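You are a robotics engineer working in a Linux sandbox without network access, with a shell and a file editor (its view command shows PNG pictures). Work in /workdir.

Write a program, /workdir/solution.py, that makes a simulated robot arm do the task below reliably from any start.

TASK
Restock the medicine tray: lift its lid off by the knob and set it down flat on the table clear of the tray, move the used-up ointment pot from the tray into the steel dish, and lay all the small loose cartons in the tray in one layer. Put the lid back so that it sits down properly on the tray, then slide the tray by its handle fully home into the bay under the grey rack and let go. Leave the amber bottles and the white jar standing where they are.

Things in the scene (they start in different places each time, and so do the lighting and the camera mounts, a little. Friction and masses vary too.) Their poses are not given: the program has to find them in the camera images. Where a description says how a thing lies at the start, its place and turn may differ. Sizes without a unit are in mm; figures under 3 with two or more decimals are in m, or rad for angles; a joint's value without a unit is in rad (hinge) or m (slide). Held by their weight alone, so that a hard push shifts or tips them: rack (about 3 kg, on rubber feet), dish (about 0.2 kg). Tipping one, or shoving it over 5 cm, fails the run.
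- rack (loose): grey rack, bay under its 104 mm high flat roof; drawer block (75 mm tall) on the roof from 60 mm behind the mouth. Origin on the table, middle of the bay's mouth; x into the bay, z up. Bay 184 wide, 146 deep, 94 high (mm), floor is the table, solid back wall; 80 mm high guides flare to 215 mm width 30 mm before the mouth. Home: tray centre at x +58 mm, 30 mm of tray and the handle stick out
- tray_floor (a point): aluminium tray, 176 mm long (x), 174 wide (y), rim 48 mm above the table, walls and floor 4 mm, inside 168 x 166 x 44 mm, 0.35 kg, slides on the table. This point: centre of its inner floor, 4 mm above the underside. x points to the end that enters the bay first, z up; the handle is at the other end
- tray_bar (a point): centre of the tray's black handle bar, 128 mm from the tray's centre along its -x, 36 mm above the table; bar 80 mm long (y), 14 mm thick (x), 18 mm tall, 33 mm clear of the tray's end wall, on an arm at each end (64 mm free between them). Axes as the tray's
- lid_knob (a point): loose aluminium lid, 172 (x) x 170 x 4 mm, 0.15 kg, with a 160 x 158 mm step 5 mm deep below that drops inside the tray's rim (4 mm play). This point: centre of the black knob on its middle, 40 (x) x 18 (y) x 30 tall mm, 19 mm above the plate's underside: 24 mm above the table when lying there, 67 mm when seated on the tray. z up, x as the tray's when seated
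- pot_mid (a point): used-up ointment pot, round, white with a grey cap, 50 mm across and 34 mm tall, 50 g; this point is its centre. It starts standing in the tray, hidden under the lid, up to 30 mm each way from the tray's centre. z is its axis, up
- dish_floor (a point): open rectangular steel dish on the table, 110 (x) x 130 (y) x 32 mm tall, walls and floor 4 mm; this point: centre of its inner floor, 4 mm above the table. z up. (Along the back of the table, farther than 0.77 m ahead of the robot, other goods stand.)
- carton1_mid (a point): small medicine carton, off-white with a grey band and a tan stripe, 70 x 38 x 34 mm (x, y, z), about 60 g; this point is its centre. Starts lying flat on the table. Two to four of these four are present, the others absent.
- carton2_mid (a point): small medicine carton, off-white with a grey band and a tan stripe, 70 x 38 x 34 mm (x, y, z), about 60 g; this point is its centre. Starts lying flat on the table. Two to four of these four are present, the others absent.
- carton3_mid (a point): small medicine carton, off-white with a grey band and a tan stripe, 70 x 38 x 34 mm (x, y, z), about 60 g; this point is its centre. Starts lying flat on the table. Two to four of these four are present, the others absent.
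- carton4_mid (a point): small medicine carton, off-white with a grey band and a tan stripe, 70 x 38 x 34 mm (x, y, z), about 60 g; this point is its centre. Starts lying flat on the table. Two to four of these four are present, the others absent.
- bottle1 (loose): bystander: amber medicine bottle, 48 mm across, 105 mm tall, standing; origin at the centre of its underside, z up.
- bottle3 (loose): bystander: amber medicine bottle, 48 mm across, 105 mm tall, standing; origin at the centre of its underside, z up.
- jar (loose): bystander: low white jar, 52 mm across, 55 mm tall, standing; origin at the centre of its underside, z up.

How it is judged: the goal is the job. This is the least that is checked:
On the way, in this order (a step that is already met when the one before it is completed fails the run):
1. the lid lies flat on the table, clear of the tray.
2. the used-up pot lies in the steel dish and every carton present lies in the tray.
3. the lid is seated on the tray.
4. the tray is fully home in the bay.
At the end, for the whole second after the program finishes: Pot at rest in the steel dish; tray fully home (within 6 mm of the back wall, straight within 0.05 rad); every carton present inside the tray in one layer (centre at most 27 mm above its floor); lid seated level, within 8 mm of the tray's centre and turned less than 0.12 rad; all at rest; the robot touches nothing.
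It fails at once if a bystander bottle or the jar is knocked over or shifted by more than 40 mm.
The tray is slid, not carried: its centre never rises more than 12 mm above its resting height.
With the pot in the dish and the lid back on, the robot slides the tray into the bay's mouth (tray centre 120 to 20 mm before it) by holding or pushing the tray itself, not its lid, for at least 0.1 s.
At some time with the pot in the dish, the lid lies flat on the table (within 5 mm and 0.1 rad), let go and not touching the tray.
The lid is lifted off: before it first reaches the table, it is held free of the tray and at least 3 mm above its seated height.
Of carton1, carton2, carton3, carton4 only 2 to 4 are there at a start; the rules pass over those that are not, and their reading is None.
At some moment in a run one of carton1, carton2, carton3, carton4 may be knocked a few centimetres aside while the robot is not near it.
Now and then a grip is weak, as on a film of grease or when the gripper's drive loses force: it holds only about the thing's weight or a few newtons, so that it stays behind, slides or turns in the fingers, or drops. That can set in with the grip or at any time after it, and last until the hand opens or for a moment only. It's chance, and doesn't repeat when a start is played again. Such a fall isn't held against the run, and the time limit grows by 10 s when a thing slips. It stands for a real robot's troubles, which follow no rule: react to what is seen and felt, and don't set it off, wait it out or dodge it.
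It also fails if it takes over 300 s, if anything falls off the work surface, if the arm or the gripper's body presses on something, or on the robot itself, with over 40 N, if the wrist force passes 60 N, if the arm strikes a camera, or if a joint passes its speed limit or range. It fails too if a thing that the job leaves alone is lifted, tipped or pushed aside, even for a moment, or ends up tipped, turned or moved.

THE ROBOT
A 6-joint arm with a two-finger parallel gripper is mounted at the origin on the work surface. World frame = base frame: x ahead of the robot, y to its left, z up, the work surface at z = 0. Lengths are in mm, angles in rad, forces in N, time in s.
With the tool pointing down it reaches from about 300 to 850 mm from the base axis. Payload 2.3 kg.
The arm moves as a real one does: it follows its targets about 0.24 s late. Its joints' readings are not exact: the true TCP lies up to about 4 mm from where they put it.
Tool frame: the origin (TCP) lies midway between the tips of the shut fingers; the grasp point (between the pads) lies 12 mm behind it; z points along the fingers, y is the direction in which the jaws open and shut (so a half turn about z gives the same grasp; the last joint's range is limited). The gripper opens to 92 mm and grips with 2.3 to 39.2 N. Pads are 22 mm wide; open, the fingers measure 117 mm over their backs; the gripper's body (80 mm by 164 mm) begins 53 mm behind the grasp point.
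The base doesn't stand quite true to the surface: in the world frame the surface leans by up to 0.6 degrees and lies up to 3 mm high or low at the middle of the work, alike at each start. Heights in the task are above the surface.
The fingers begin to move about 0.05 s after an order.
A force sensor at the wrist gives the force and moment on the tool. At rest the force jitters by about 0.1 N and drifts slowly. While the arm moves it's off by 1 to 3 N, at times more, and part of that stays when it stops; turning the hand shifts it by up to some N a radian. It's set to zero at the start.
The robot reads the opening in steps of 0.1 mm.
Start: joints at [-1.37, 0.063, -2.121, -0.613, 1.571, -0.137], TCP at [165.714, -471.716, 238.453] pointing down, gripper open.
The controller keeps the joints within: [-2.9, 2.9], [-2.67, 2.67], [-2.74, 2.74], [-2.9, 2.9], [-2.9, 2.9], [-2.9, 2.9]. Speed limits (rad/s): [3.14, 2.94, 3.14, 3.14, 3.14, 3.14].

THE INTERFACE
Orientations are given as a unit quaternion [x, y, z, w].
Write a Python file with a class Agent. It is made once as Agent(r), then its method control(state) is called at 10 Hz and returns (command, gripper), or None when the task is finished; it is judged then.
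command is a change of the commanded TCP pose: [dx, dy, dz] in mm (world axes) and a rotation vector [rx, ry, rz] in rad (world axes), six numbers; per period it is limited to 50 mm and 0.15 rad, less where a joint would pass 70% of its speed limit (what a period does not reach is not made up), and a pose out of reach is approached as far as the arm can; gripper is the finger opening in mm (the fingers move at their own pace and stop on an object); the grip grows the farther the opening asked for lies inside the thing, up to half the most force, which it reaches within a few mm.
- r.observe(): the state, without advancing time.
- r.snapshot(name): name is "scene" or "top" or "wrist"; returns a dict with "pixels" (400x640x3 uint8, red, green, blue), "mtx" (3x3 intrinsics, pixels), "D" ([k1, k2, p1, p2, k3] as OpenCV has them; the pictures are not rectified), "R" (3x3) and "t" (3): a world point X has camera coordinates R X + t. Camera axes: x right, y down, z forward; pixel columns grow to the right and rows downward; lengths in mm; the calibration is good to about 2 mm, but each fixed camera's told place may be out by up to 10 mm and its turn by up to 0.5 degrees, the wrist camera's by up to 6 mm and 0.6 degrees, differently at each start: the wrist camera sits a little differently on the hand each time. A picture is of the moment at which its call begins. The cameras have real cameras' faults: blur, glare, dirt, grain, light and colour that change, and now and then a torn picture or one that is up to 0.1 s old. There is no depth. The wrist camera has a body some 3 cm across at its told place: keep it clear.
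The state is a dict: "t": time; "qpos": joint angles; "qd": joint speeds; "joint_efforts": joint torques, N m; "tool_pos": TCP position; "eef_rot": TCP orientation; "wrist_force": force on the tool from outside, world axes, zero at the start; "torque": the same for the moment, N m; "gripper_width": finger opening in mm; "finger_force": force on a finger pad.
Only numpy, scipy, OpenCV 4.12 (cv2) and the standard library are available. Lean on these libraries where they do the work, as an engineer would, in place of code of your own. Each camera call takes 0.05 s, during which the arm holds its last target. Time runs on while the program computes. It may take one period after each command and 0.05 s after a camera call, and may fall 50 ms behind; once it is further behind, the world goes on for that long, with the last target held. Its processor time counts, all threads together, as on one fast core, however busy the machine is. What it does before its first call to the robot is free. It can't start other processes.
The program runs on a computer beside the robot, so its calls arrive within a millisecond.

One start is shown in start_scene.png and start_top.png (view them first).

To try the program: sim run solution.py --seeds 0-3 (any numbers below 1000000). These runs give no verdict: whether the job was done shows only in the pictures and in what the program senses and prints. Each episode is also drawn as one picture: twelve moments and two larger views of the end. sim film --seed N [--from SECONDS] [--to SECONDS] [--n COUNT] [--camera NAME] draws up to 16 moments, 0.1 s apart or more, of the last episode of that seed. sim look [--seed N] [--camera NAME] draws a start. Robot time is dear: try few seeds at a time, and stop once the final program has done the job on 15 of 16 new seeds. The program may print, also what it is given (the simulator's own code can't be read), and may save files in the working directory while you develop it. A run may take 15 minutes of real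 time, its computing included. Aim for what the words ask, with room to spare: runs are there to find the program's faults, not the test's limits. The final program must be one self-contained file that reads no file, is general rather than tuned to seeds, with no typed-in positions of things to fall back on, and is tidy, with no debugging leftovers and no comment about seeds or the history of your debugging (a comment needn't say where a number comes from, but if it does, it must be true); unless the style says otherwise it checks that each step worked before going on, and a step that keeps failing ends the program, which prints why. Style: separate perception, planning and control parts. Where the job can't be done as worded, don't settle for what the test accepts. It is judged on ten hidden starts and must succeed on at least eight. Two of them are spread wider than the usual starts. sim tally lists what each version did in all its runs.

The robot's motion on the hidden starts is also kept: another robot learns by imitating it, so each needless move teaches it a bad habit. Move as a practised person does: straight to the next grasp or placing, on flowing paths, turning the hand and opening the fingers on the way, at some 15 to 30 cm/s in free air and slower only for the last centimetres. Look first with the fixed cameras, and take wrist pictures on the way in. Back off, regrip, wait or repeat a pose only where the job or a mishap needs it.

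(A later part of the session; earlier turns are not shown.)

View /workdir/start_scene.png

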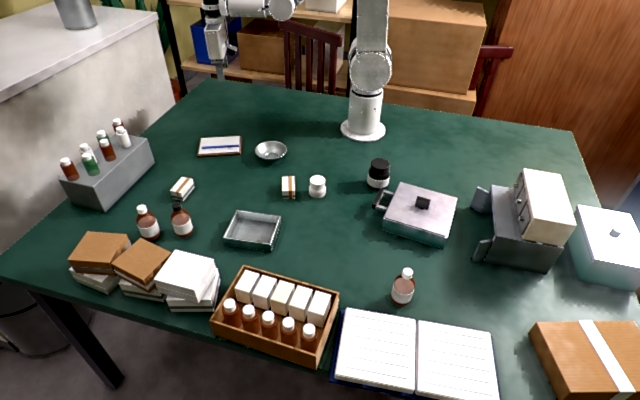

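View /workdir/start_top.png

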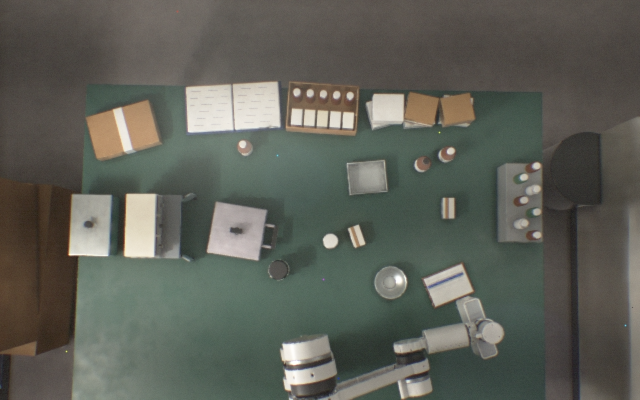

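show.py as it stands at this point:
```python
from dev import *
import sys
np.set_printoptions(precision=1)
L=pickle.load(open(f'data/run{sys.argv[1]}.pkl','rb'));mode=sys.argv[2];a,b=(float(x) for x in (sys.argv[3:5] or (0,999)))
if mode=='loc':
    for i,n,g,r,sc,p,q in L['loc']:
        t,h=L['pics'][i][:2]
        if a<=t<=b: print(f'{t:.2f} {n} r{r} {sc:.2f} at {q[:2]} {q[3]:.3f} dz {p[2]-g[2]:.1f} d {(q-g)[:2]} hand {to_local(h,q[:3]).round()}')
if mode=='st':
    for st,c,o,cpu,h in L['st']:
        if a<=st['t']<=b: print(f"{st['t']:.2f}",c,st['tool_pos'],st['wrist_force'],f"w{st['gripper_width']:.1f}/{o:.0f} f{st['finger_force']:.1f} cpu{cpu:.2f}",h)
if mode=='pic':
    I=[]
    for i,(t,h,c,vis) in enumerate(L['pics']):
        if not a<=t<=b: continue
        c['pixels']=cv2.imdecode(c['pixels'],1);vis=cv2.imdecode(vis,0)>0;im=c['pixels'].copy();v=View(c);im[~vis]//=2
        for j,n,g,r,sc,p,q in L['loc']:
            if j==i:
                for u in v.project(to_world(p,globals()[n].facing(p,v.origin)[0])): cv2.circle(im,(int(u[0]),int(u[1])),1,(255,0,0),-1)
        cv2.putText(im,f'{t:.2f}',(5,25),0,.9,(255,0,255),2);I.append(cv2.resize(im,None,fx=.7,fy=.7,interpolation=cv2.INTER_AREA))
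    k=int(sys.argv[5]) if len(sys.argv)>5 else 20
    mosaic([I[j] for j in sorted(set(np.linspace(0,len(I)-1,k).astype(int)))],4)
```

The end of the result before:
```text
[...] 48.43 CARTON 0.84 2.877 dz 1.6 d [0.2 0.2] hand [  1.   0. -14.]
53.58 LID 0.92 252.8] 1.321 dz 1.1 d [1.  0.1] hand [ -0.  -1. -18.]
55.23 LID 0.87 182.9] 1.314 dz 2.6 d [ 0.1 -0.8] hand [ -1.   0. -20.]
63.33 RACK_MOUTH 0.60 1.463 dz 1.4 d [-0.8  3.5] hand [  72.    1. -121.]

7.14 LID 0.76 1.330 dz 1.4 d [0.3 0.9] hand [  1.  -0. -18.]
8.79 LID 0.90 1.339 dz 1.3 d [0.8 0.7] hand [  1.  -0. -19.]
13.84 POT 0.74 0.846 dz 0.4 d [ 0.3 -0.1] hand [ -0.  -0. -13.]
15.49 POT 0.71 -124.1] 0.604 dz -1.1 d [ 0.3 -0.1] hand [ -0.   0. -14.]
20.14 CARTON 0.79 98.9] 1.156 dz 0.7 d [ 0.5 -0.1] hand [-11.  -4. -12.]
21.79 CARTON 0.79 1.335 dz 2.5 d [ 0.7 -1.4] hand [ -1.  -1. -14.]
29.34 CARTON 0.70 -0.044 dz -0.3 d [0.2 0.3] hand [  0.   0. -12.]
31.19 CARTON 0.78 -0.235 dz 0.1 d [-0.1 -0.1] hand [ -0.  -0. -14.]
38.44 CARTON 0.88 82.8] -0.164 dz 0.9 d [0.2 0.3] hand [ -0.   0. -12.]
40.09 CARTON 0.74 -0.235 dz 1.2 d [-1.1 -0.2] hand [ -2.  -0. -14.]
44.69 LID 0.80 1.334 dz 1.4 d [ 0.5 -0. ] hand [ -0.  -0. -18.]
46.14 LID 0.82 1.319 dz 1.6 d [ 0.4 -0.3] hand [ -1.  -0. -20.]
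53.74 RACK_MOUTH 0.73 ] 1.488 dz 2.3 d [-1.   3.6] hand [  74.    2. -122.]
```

```bash
cd /workdir; python3 show.py 9 st 12 14.2;python3 show.py 9 loc 12 20; python3 show.py 9 st 18.8 19.6; python3 show.py 2 st 5.6 7;python3 show.py 12 st 51.8 53;python3 show.py 6 st 52.8 53.8; python3 show.py 2 pic 58 99; cp m.png a.png;python3 show.py 12 pic 53 99; cp m.png b.png;python3 show.py 6 pic 54 99; cp m.png c.png; python3 show.py 9 pic 13 23 8; python3 -c "
import cv2,numpy as np
a=[cv2.imread(f+'.png')[:,:448] for f in 'abcc'];cv2.imwrite('m.png',np.vstack([cv2.imread('m.png'),np.hstack(a)]))"; sim film --seed 9 --from 13 --to 16 --n 8
```

View /workdir/m.png

```text
12.09 [515.9 203.4  37.1   1.8] [517.6 204.4  70.4] [-2.3  0.6 -0.1] w70.1/70 f0.0 cpu0.00 None
12.19 [515.9 203.4  24.6   1.8] [517.8 204.2  65. ] [-2.   0.  -0.1] w70.1/70 f0.0 cpu0.00 None
12.29 [515.9 203.4  17.8   1.8] [517.  203.8  53.3] [-1.8  0.4  0.3] w70.1/70 f0.0 cpu0.00 None
12.39 [515.9 203.4  15.1   1.8] [515.6 203.3  39.3] [-1.8  1.4 -0. ] w70.1/70 f0.0 cpu0.00 None
12.49 [515.9 203.4  15.1   1.8] [513.9 202.9  27. ] [-2.1  0.6 -0.7] w70.1/70 f0.0 cpu0.00 None
12.59 [515.9 203.4  15.1   1.8] [513.9 202.8  19.7] [-1.7  0.6 -0.6] w70.1/70 f0.0 cpu0.00 None
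12.69 [515.9 203.4  15.1   1.8] [515.  203.1  17.2] [-1.6  0.4 -0.2] w70.1/36 f0.0 cpu0.00 None
12.79 [515.9 203.4  15.1   1.8] [516.  203.3  17. ] [-2.3  0.3 -0.6] w67.2/36 f0.0 cpu0.00 None
12.89 [515.9 203.4  15.1   1.8] [516.3 203.4  16.9] [-2.1  0.2 -0.1] w55.8/36 f0.0 cpu0.00 None
12.99 [515.9 203.4  15.1   1.8] [516.5 203.4  16.7] [-2.7 -0.2  3.1] w49.6/36 f19.6 cpu0.00 None
13.09 [515.9 203.4  16.8   1.8] [516.8 203.5  16.7] [-3.2 -0.   5.8] w49.6/36 f19.6 cpu0.10 pot
13.24 [515.9 203.4  26.3   1.8] [516.5 203.4  16.1] [-2.1 -0.2  0.1] w49.9/36 f3.0 cpu0.00 pot
13.34 [516.3 202.2  44.3   1.8] [516.4 203.4  16. ] [-2.   0.  -0.4] w49.9/36 f2.9 cpu0.00 pot
13.44 [519.  194.8  63.6   1.8] [515.6 203.1  17.9] [-2.3  0.8 -1.3] w49.9/36 f2.9 cpu0.00 pot
13.54 [524.9 178.1  75.6   1.7] [515.5 202.6  26.7] [-2.1  1.1 -0.9] w49.9/36 f2.9 cpu0.00 pot
13.64 [533.3 154.5  78.7   1.7] [517.2 200.   42.1] [-1.6  0.5 -0.3] w43.3/36 f0.0 cpu0.00 pot
13.74 [522.  190.5  60.2   1.8] [521.4 192.6  59.2] [-1.3  2.2 -0.3] w36.9/46 f0.0 cpu0.00 None
13.84 [521.4 192.6  59.2   1.8] [526.8 179.1  71.4] [-1.8 -0.1 -0.1] w39.2/46 f0.0 cpu0.00 None
13.94 [521.4 192.6  60.5   1.8] [528.3 175.7  72.5] [-1.6 -0.6  0.5] w45.0/46 f0.0 cpu0.01 None
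14.04 [521.4 192.6  69.1   1.8] [524.  182.6  63.8] [-2.2  1.3  0. ] w45.9/46 f0.0 cpu0.00 None
14.14 [521.5 192.   87.2   1.8] [520.3 188.1  57.8] [-2.   1.1 -0.3] w45.9/46 f0.0 cpu0.00 None
15.96 OPEN_TRAY r15 0.81 at [528.4 238.6] 1.798 dz 2.8 d [-0.3  3. ] hand [  69.  -16. -150.]
17.61 POT_ON_SIDE r24 0.77 at [556.5 135.8] 0.221 dz -12.4 d [-8.7  6.2] hand [  -4.    3. -145.]
17.76 POT_ON_SIDE r24 0.82 at [539.4 132.8] 0.206 dz -7.6 d [-25.8   3.1] hand [ -24.    9. -130.]
17.91 POT_ON_SIDE r24 0.83 at [536.2 132.3] 0.227 dz -0.5 d [-3.2 -0.5] hand [ -28.   10. -113.]
18.06 POT_ON_SIDE r24 0.84 at [535.5 132.3] 0.228 dz 1.6 d [-3.9 -0.5] hand [-28.   9. -97.]
18.21 POT_ON_SIDE r12 0.79 at [534.8 132.1] 0.235 dz 1.0 d [-0.7 -0.2] hand [-23.   8. -82.]
18.36 POT_ON_SIDE r12 0.74 at [535.2 131.9] 0.233 dz -1.6 d [ 0.4 -0.1] hand [-12.   5. -73.]
18.81 [535.2 131.9  19.3   0.2] [537.6 131.9  58.3] [-0.7  0.7  0.9] w62.0/62 f0.0 cpu0.00 None
18.91 [535.2 131.9  14.6   0.2] [536.1 131.8  44.7] [-0.5  2.3  0.1] w62.0/62 f0.0 cpu0.00 None
19.01 [535.2 131.9  14.1   0.2] [534.4 131.6  31.3] [-1.6  1.3 -0.3] w62.0/62 f0.0 cpu0.00 None
19.11 [535.2 131.9  14.1   0.2] [533.3 131.4  21.5] [-0.8  1.  -0.5] w62.0/62 f0.0 cpu0.00 None
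19.21 [535.2 131.9  14.1   0.2] [534.  131.5  16.9] [-1.1  0.9 -0.4] w62.0/20 f0.0 cpu0.00 None
19.31 [535.2 131.9  14.1   0.2] [535.1 131.5  16. ] [-0.   0.   0.2] w59.2/20 f0.1 cpu0.00 None
19.41 [535.2 131.9  14.1   0.2] [535.6 131.8  16. ] [-1.4  1.1  0.8] w50.9/20 f19.6 cpu0.00 None
19.51 [535.9 131.9  16.    0.2] [535.9 131.9  16. ] [-1.6  0.8  3.8] w50.9/60 f19.6 cpu0.00 None
5.62 [530.8 196.6  60.5   1.3] [531.1 197.1  62.5] [-0.9  0.6  0.2] w43.2/4 f0.0 cpu0.00 None
5.72 [530.8 196.6  60.5   1.3] [531.  197.1  62. ] [-0.6  0.5  0.4] w31.8/4 f0.0 cpu0.00 None
5.83 [530.8 196.6  60.5   1.3] [530.9 197.   61.4] [-1.   1.   0.2] w18.9/4 f0.0 cpu0.00 None
5.92 [530.8 196.6  60.5   1.3] [531.1 196.9  61.4] [-1.8  1.   2.9] w17.9/4 f19.6 cpu0.00 None
6.03 [530.8 196.6  62.9   1.3] [531.2 196.8  61.4] [-1.5  1.5  3.9] w17.9/4 f19.6 cpu0.01 lid
6.12 [530.7 196.6  73.4   1.3] [531.1 196.6  61.1] [-1.   1.   0.5] w18.0/4 f4.1 cpu0.00 lid
6.22 [527.6 197.6  82.9   1.3] [530.9 196.4  61. ] [-0.3  0.9  0.1] w18.0/4 f3.9 cpu0.00 lid
6.33 [516.4 201.1  84.4   1.3] [529.8 196.1  63.4] [-0.4  0.6 -1. ] w18.0/4 f3.9 cpu0.00 lid
6.42 [496.2 207.4  84.4   1.3] [529.8 196.1  71.8] [-0.1  0.1 -0.8] w18.0/4 f3.9 cpu0.00 lid
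6.53 [471.  215.4  84.4   1.3] [527.  197.6  80.9] [ 0.9 -0.4 -0.5] w17.6/4 f3.9 cpu0.00 lid
6.62 [511.  202.7  84.    1.3] [515.6 201.3  83.9] [-0.7 -0.5 -0. ] w5.9/15 f0.0 cpu0.00 None
6.72 [515.6 201.3  83.9   1.3] [497.8 206.5  83.9] [-0.7  2.3 -0.4] w7.4/15 f0.0 cpu0.00 None
6.83 [515.6 201.3  85.2   1.3] [491.8 207.3  83.4] [-1.6  1.   0.2] w13.9/15 f0.0 cpu0.01 None
6.92 [515.6 201.3  93.1   1.3] [504.4 205.8  85.4] [-0.   0.5  1.4] w14.7/15 f0.0 cpu0.00 None
51.84 [461.3 335.3  26.1   1.5] [462.3 332.4  27.4] [ 0.4 -2.5  5.6] w79.9/66 f19.6 cpu0.00 tray
51.94 [461.3 336.   26.1   1.5] [462.4 333.2  27.4] [ 0.4 -2.5  5.2] w79.9/66 f19.6 cpu0.00 tray
52.04 [461.4 336.7  26.2   1.5] [462.4 333.9  27.4] [ 0.5 -1.8  5. ] w79.9/66 f19.6 cpu0.00 tray
52.14 [461.4 337.4  26.2   1.5] [462.4 334.6  27.4] [ 0.6 -2.3  5.1] w79.9/66 f19.6 cpu0.00 tray
52.24 [461.5 338.1  26.2   1.5] [462.4 335.4  27.4] [ 0.3 -2.   5.2] w79.9/66 f19.6 cpu0.00 tray
52.34 [461.6 338.8  26.2   1.5] [462.4 336.   27.4] [ 0.3 -2.1  5. ] w79.9/66 f19.6 cpu0.00 tray
52.44 [461.6 339.5  26.3   1.5] [462.4 336.6  27.3] [-1.  -5.5  7.6] w79.9/66 f19.6 cpu0.00 tray
52.54 [462.4 336.2  27.2   1.5] [462.4 336.8  27.2] [-3.8 -9.2 12.6] w79.9/92 f19.6 cpu0.00 None
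52.64 [462.4 336.2  27.2   1.5] [462.3 337.5  27.2] [0.5 0.3 0.8] w82.8/92 f0.0 cpu0.00 None
52.74 [462.4 336.2  28.6   1.5] [462.3 337.8  27.1] [0.5 0.1 0. ] w90.5/92 f0.0 cpu0.00 None
52.84 [462.4 336.2  37.    1.5] [462.2 337.8  27. ] [ 0.6  0.2 -0.1] w91.6/92 f0.0 cpu0.00 None
52.94 [462.4 336.2  55.    1.5] [462.3 337.3  27.5] [ 0.5 -0.1 -0.2] w91.9/92 f0.0 cpu0.00 None
52.89 [461.4 296.9  26.4   1.5] [462.4 294.   27.6] [-1.8 -4.5  5.3] w79.9/66 f19.6 cpu0.00 tray
52.99 [461.4 297.6  26.4   1.5] [462.3 294.7  27.6] [-1.8 -4.4  4.6] w79.9/66 f19.6 cpu0.00 tray
53.09 [461.4 298.3  26.5   1.5] [462.3 295.4  27.5] [-1.7 -4.8  5.4] w79.9/66 f19.6 cpu0.00 tray
53.19 [461.4 299.   26.5   1.5] [462.3 296.2  27.5] [-1.5 -4.8  5.4] w79.9/66 f19.6 cpu0.00 tray
53.29 [461.4 299.7  26.5   1.5] [462.3 296.9  27.5] [-1.9 -5.   5.5] w79.9/66 f19.6 cpu0.00 tray
53.39 [462.2 296.4  27.4   1.5] [462.3 297.   27.4] [ -4.6 -10.7  10.9] w79.9/92 f19.6 cpu0.00 None
53.49 [462.2 296.4  27.4   1.5] [462.1 297.8  27.4] [-1.2 -1.6  0.4] w82.7/92 f0.0 cpu0.00 None
53.59 [462.2 296.4  28.8   1.5] [462.1 298.2  27.4] [-1.9 -2.3  1. ] w90.5/92 f0.0 cpu0.00 None
53.69 [462.2 296.4  37.2   1.5] [462.  298.   27.2] [-1.7 -2.3  0.8] w91.6/92 f0.0 cpu0.00 None
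53.79 [462.2 296.4  55.3   1.5] [462.2 297.6  27.7] [-1.8 -2.6  0.4] w91.9/92 f0.0 cpu0.00 None
picture: /workdir/pics/part_0_9.png
```

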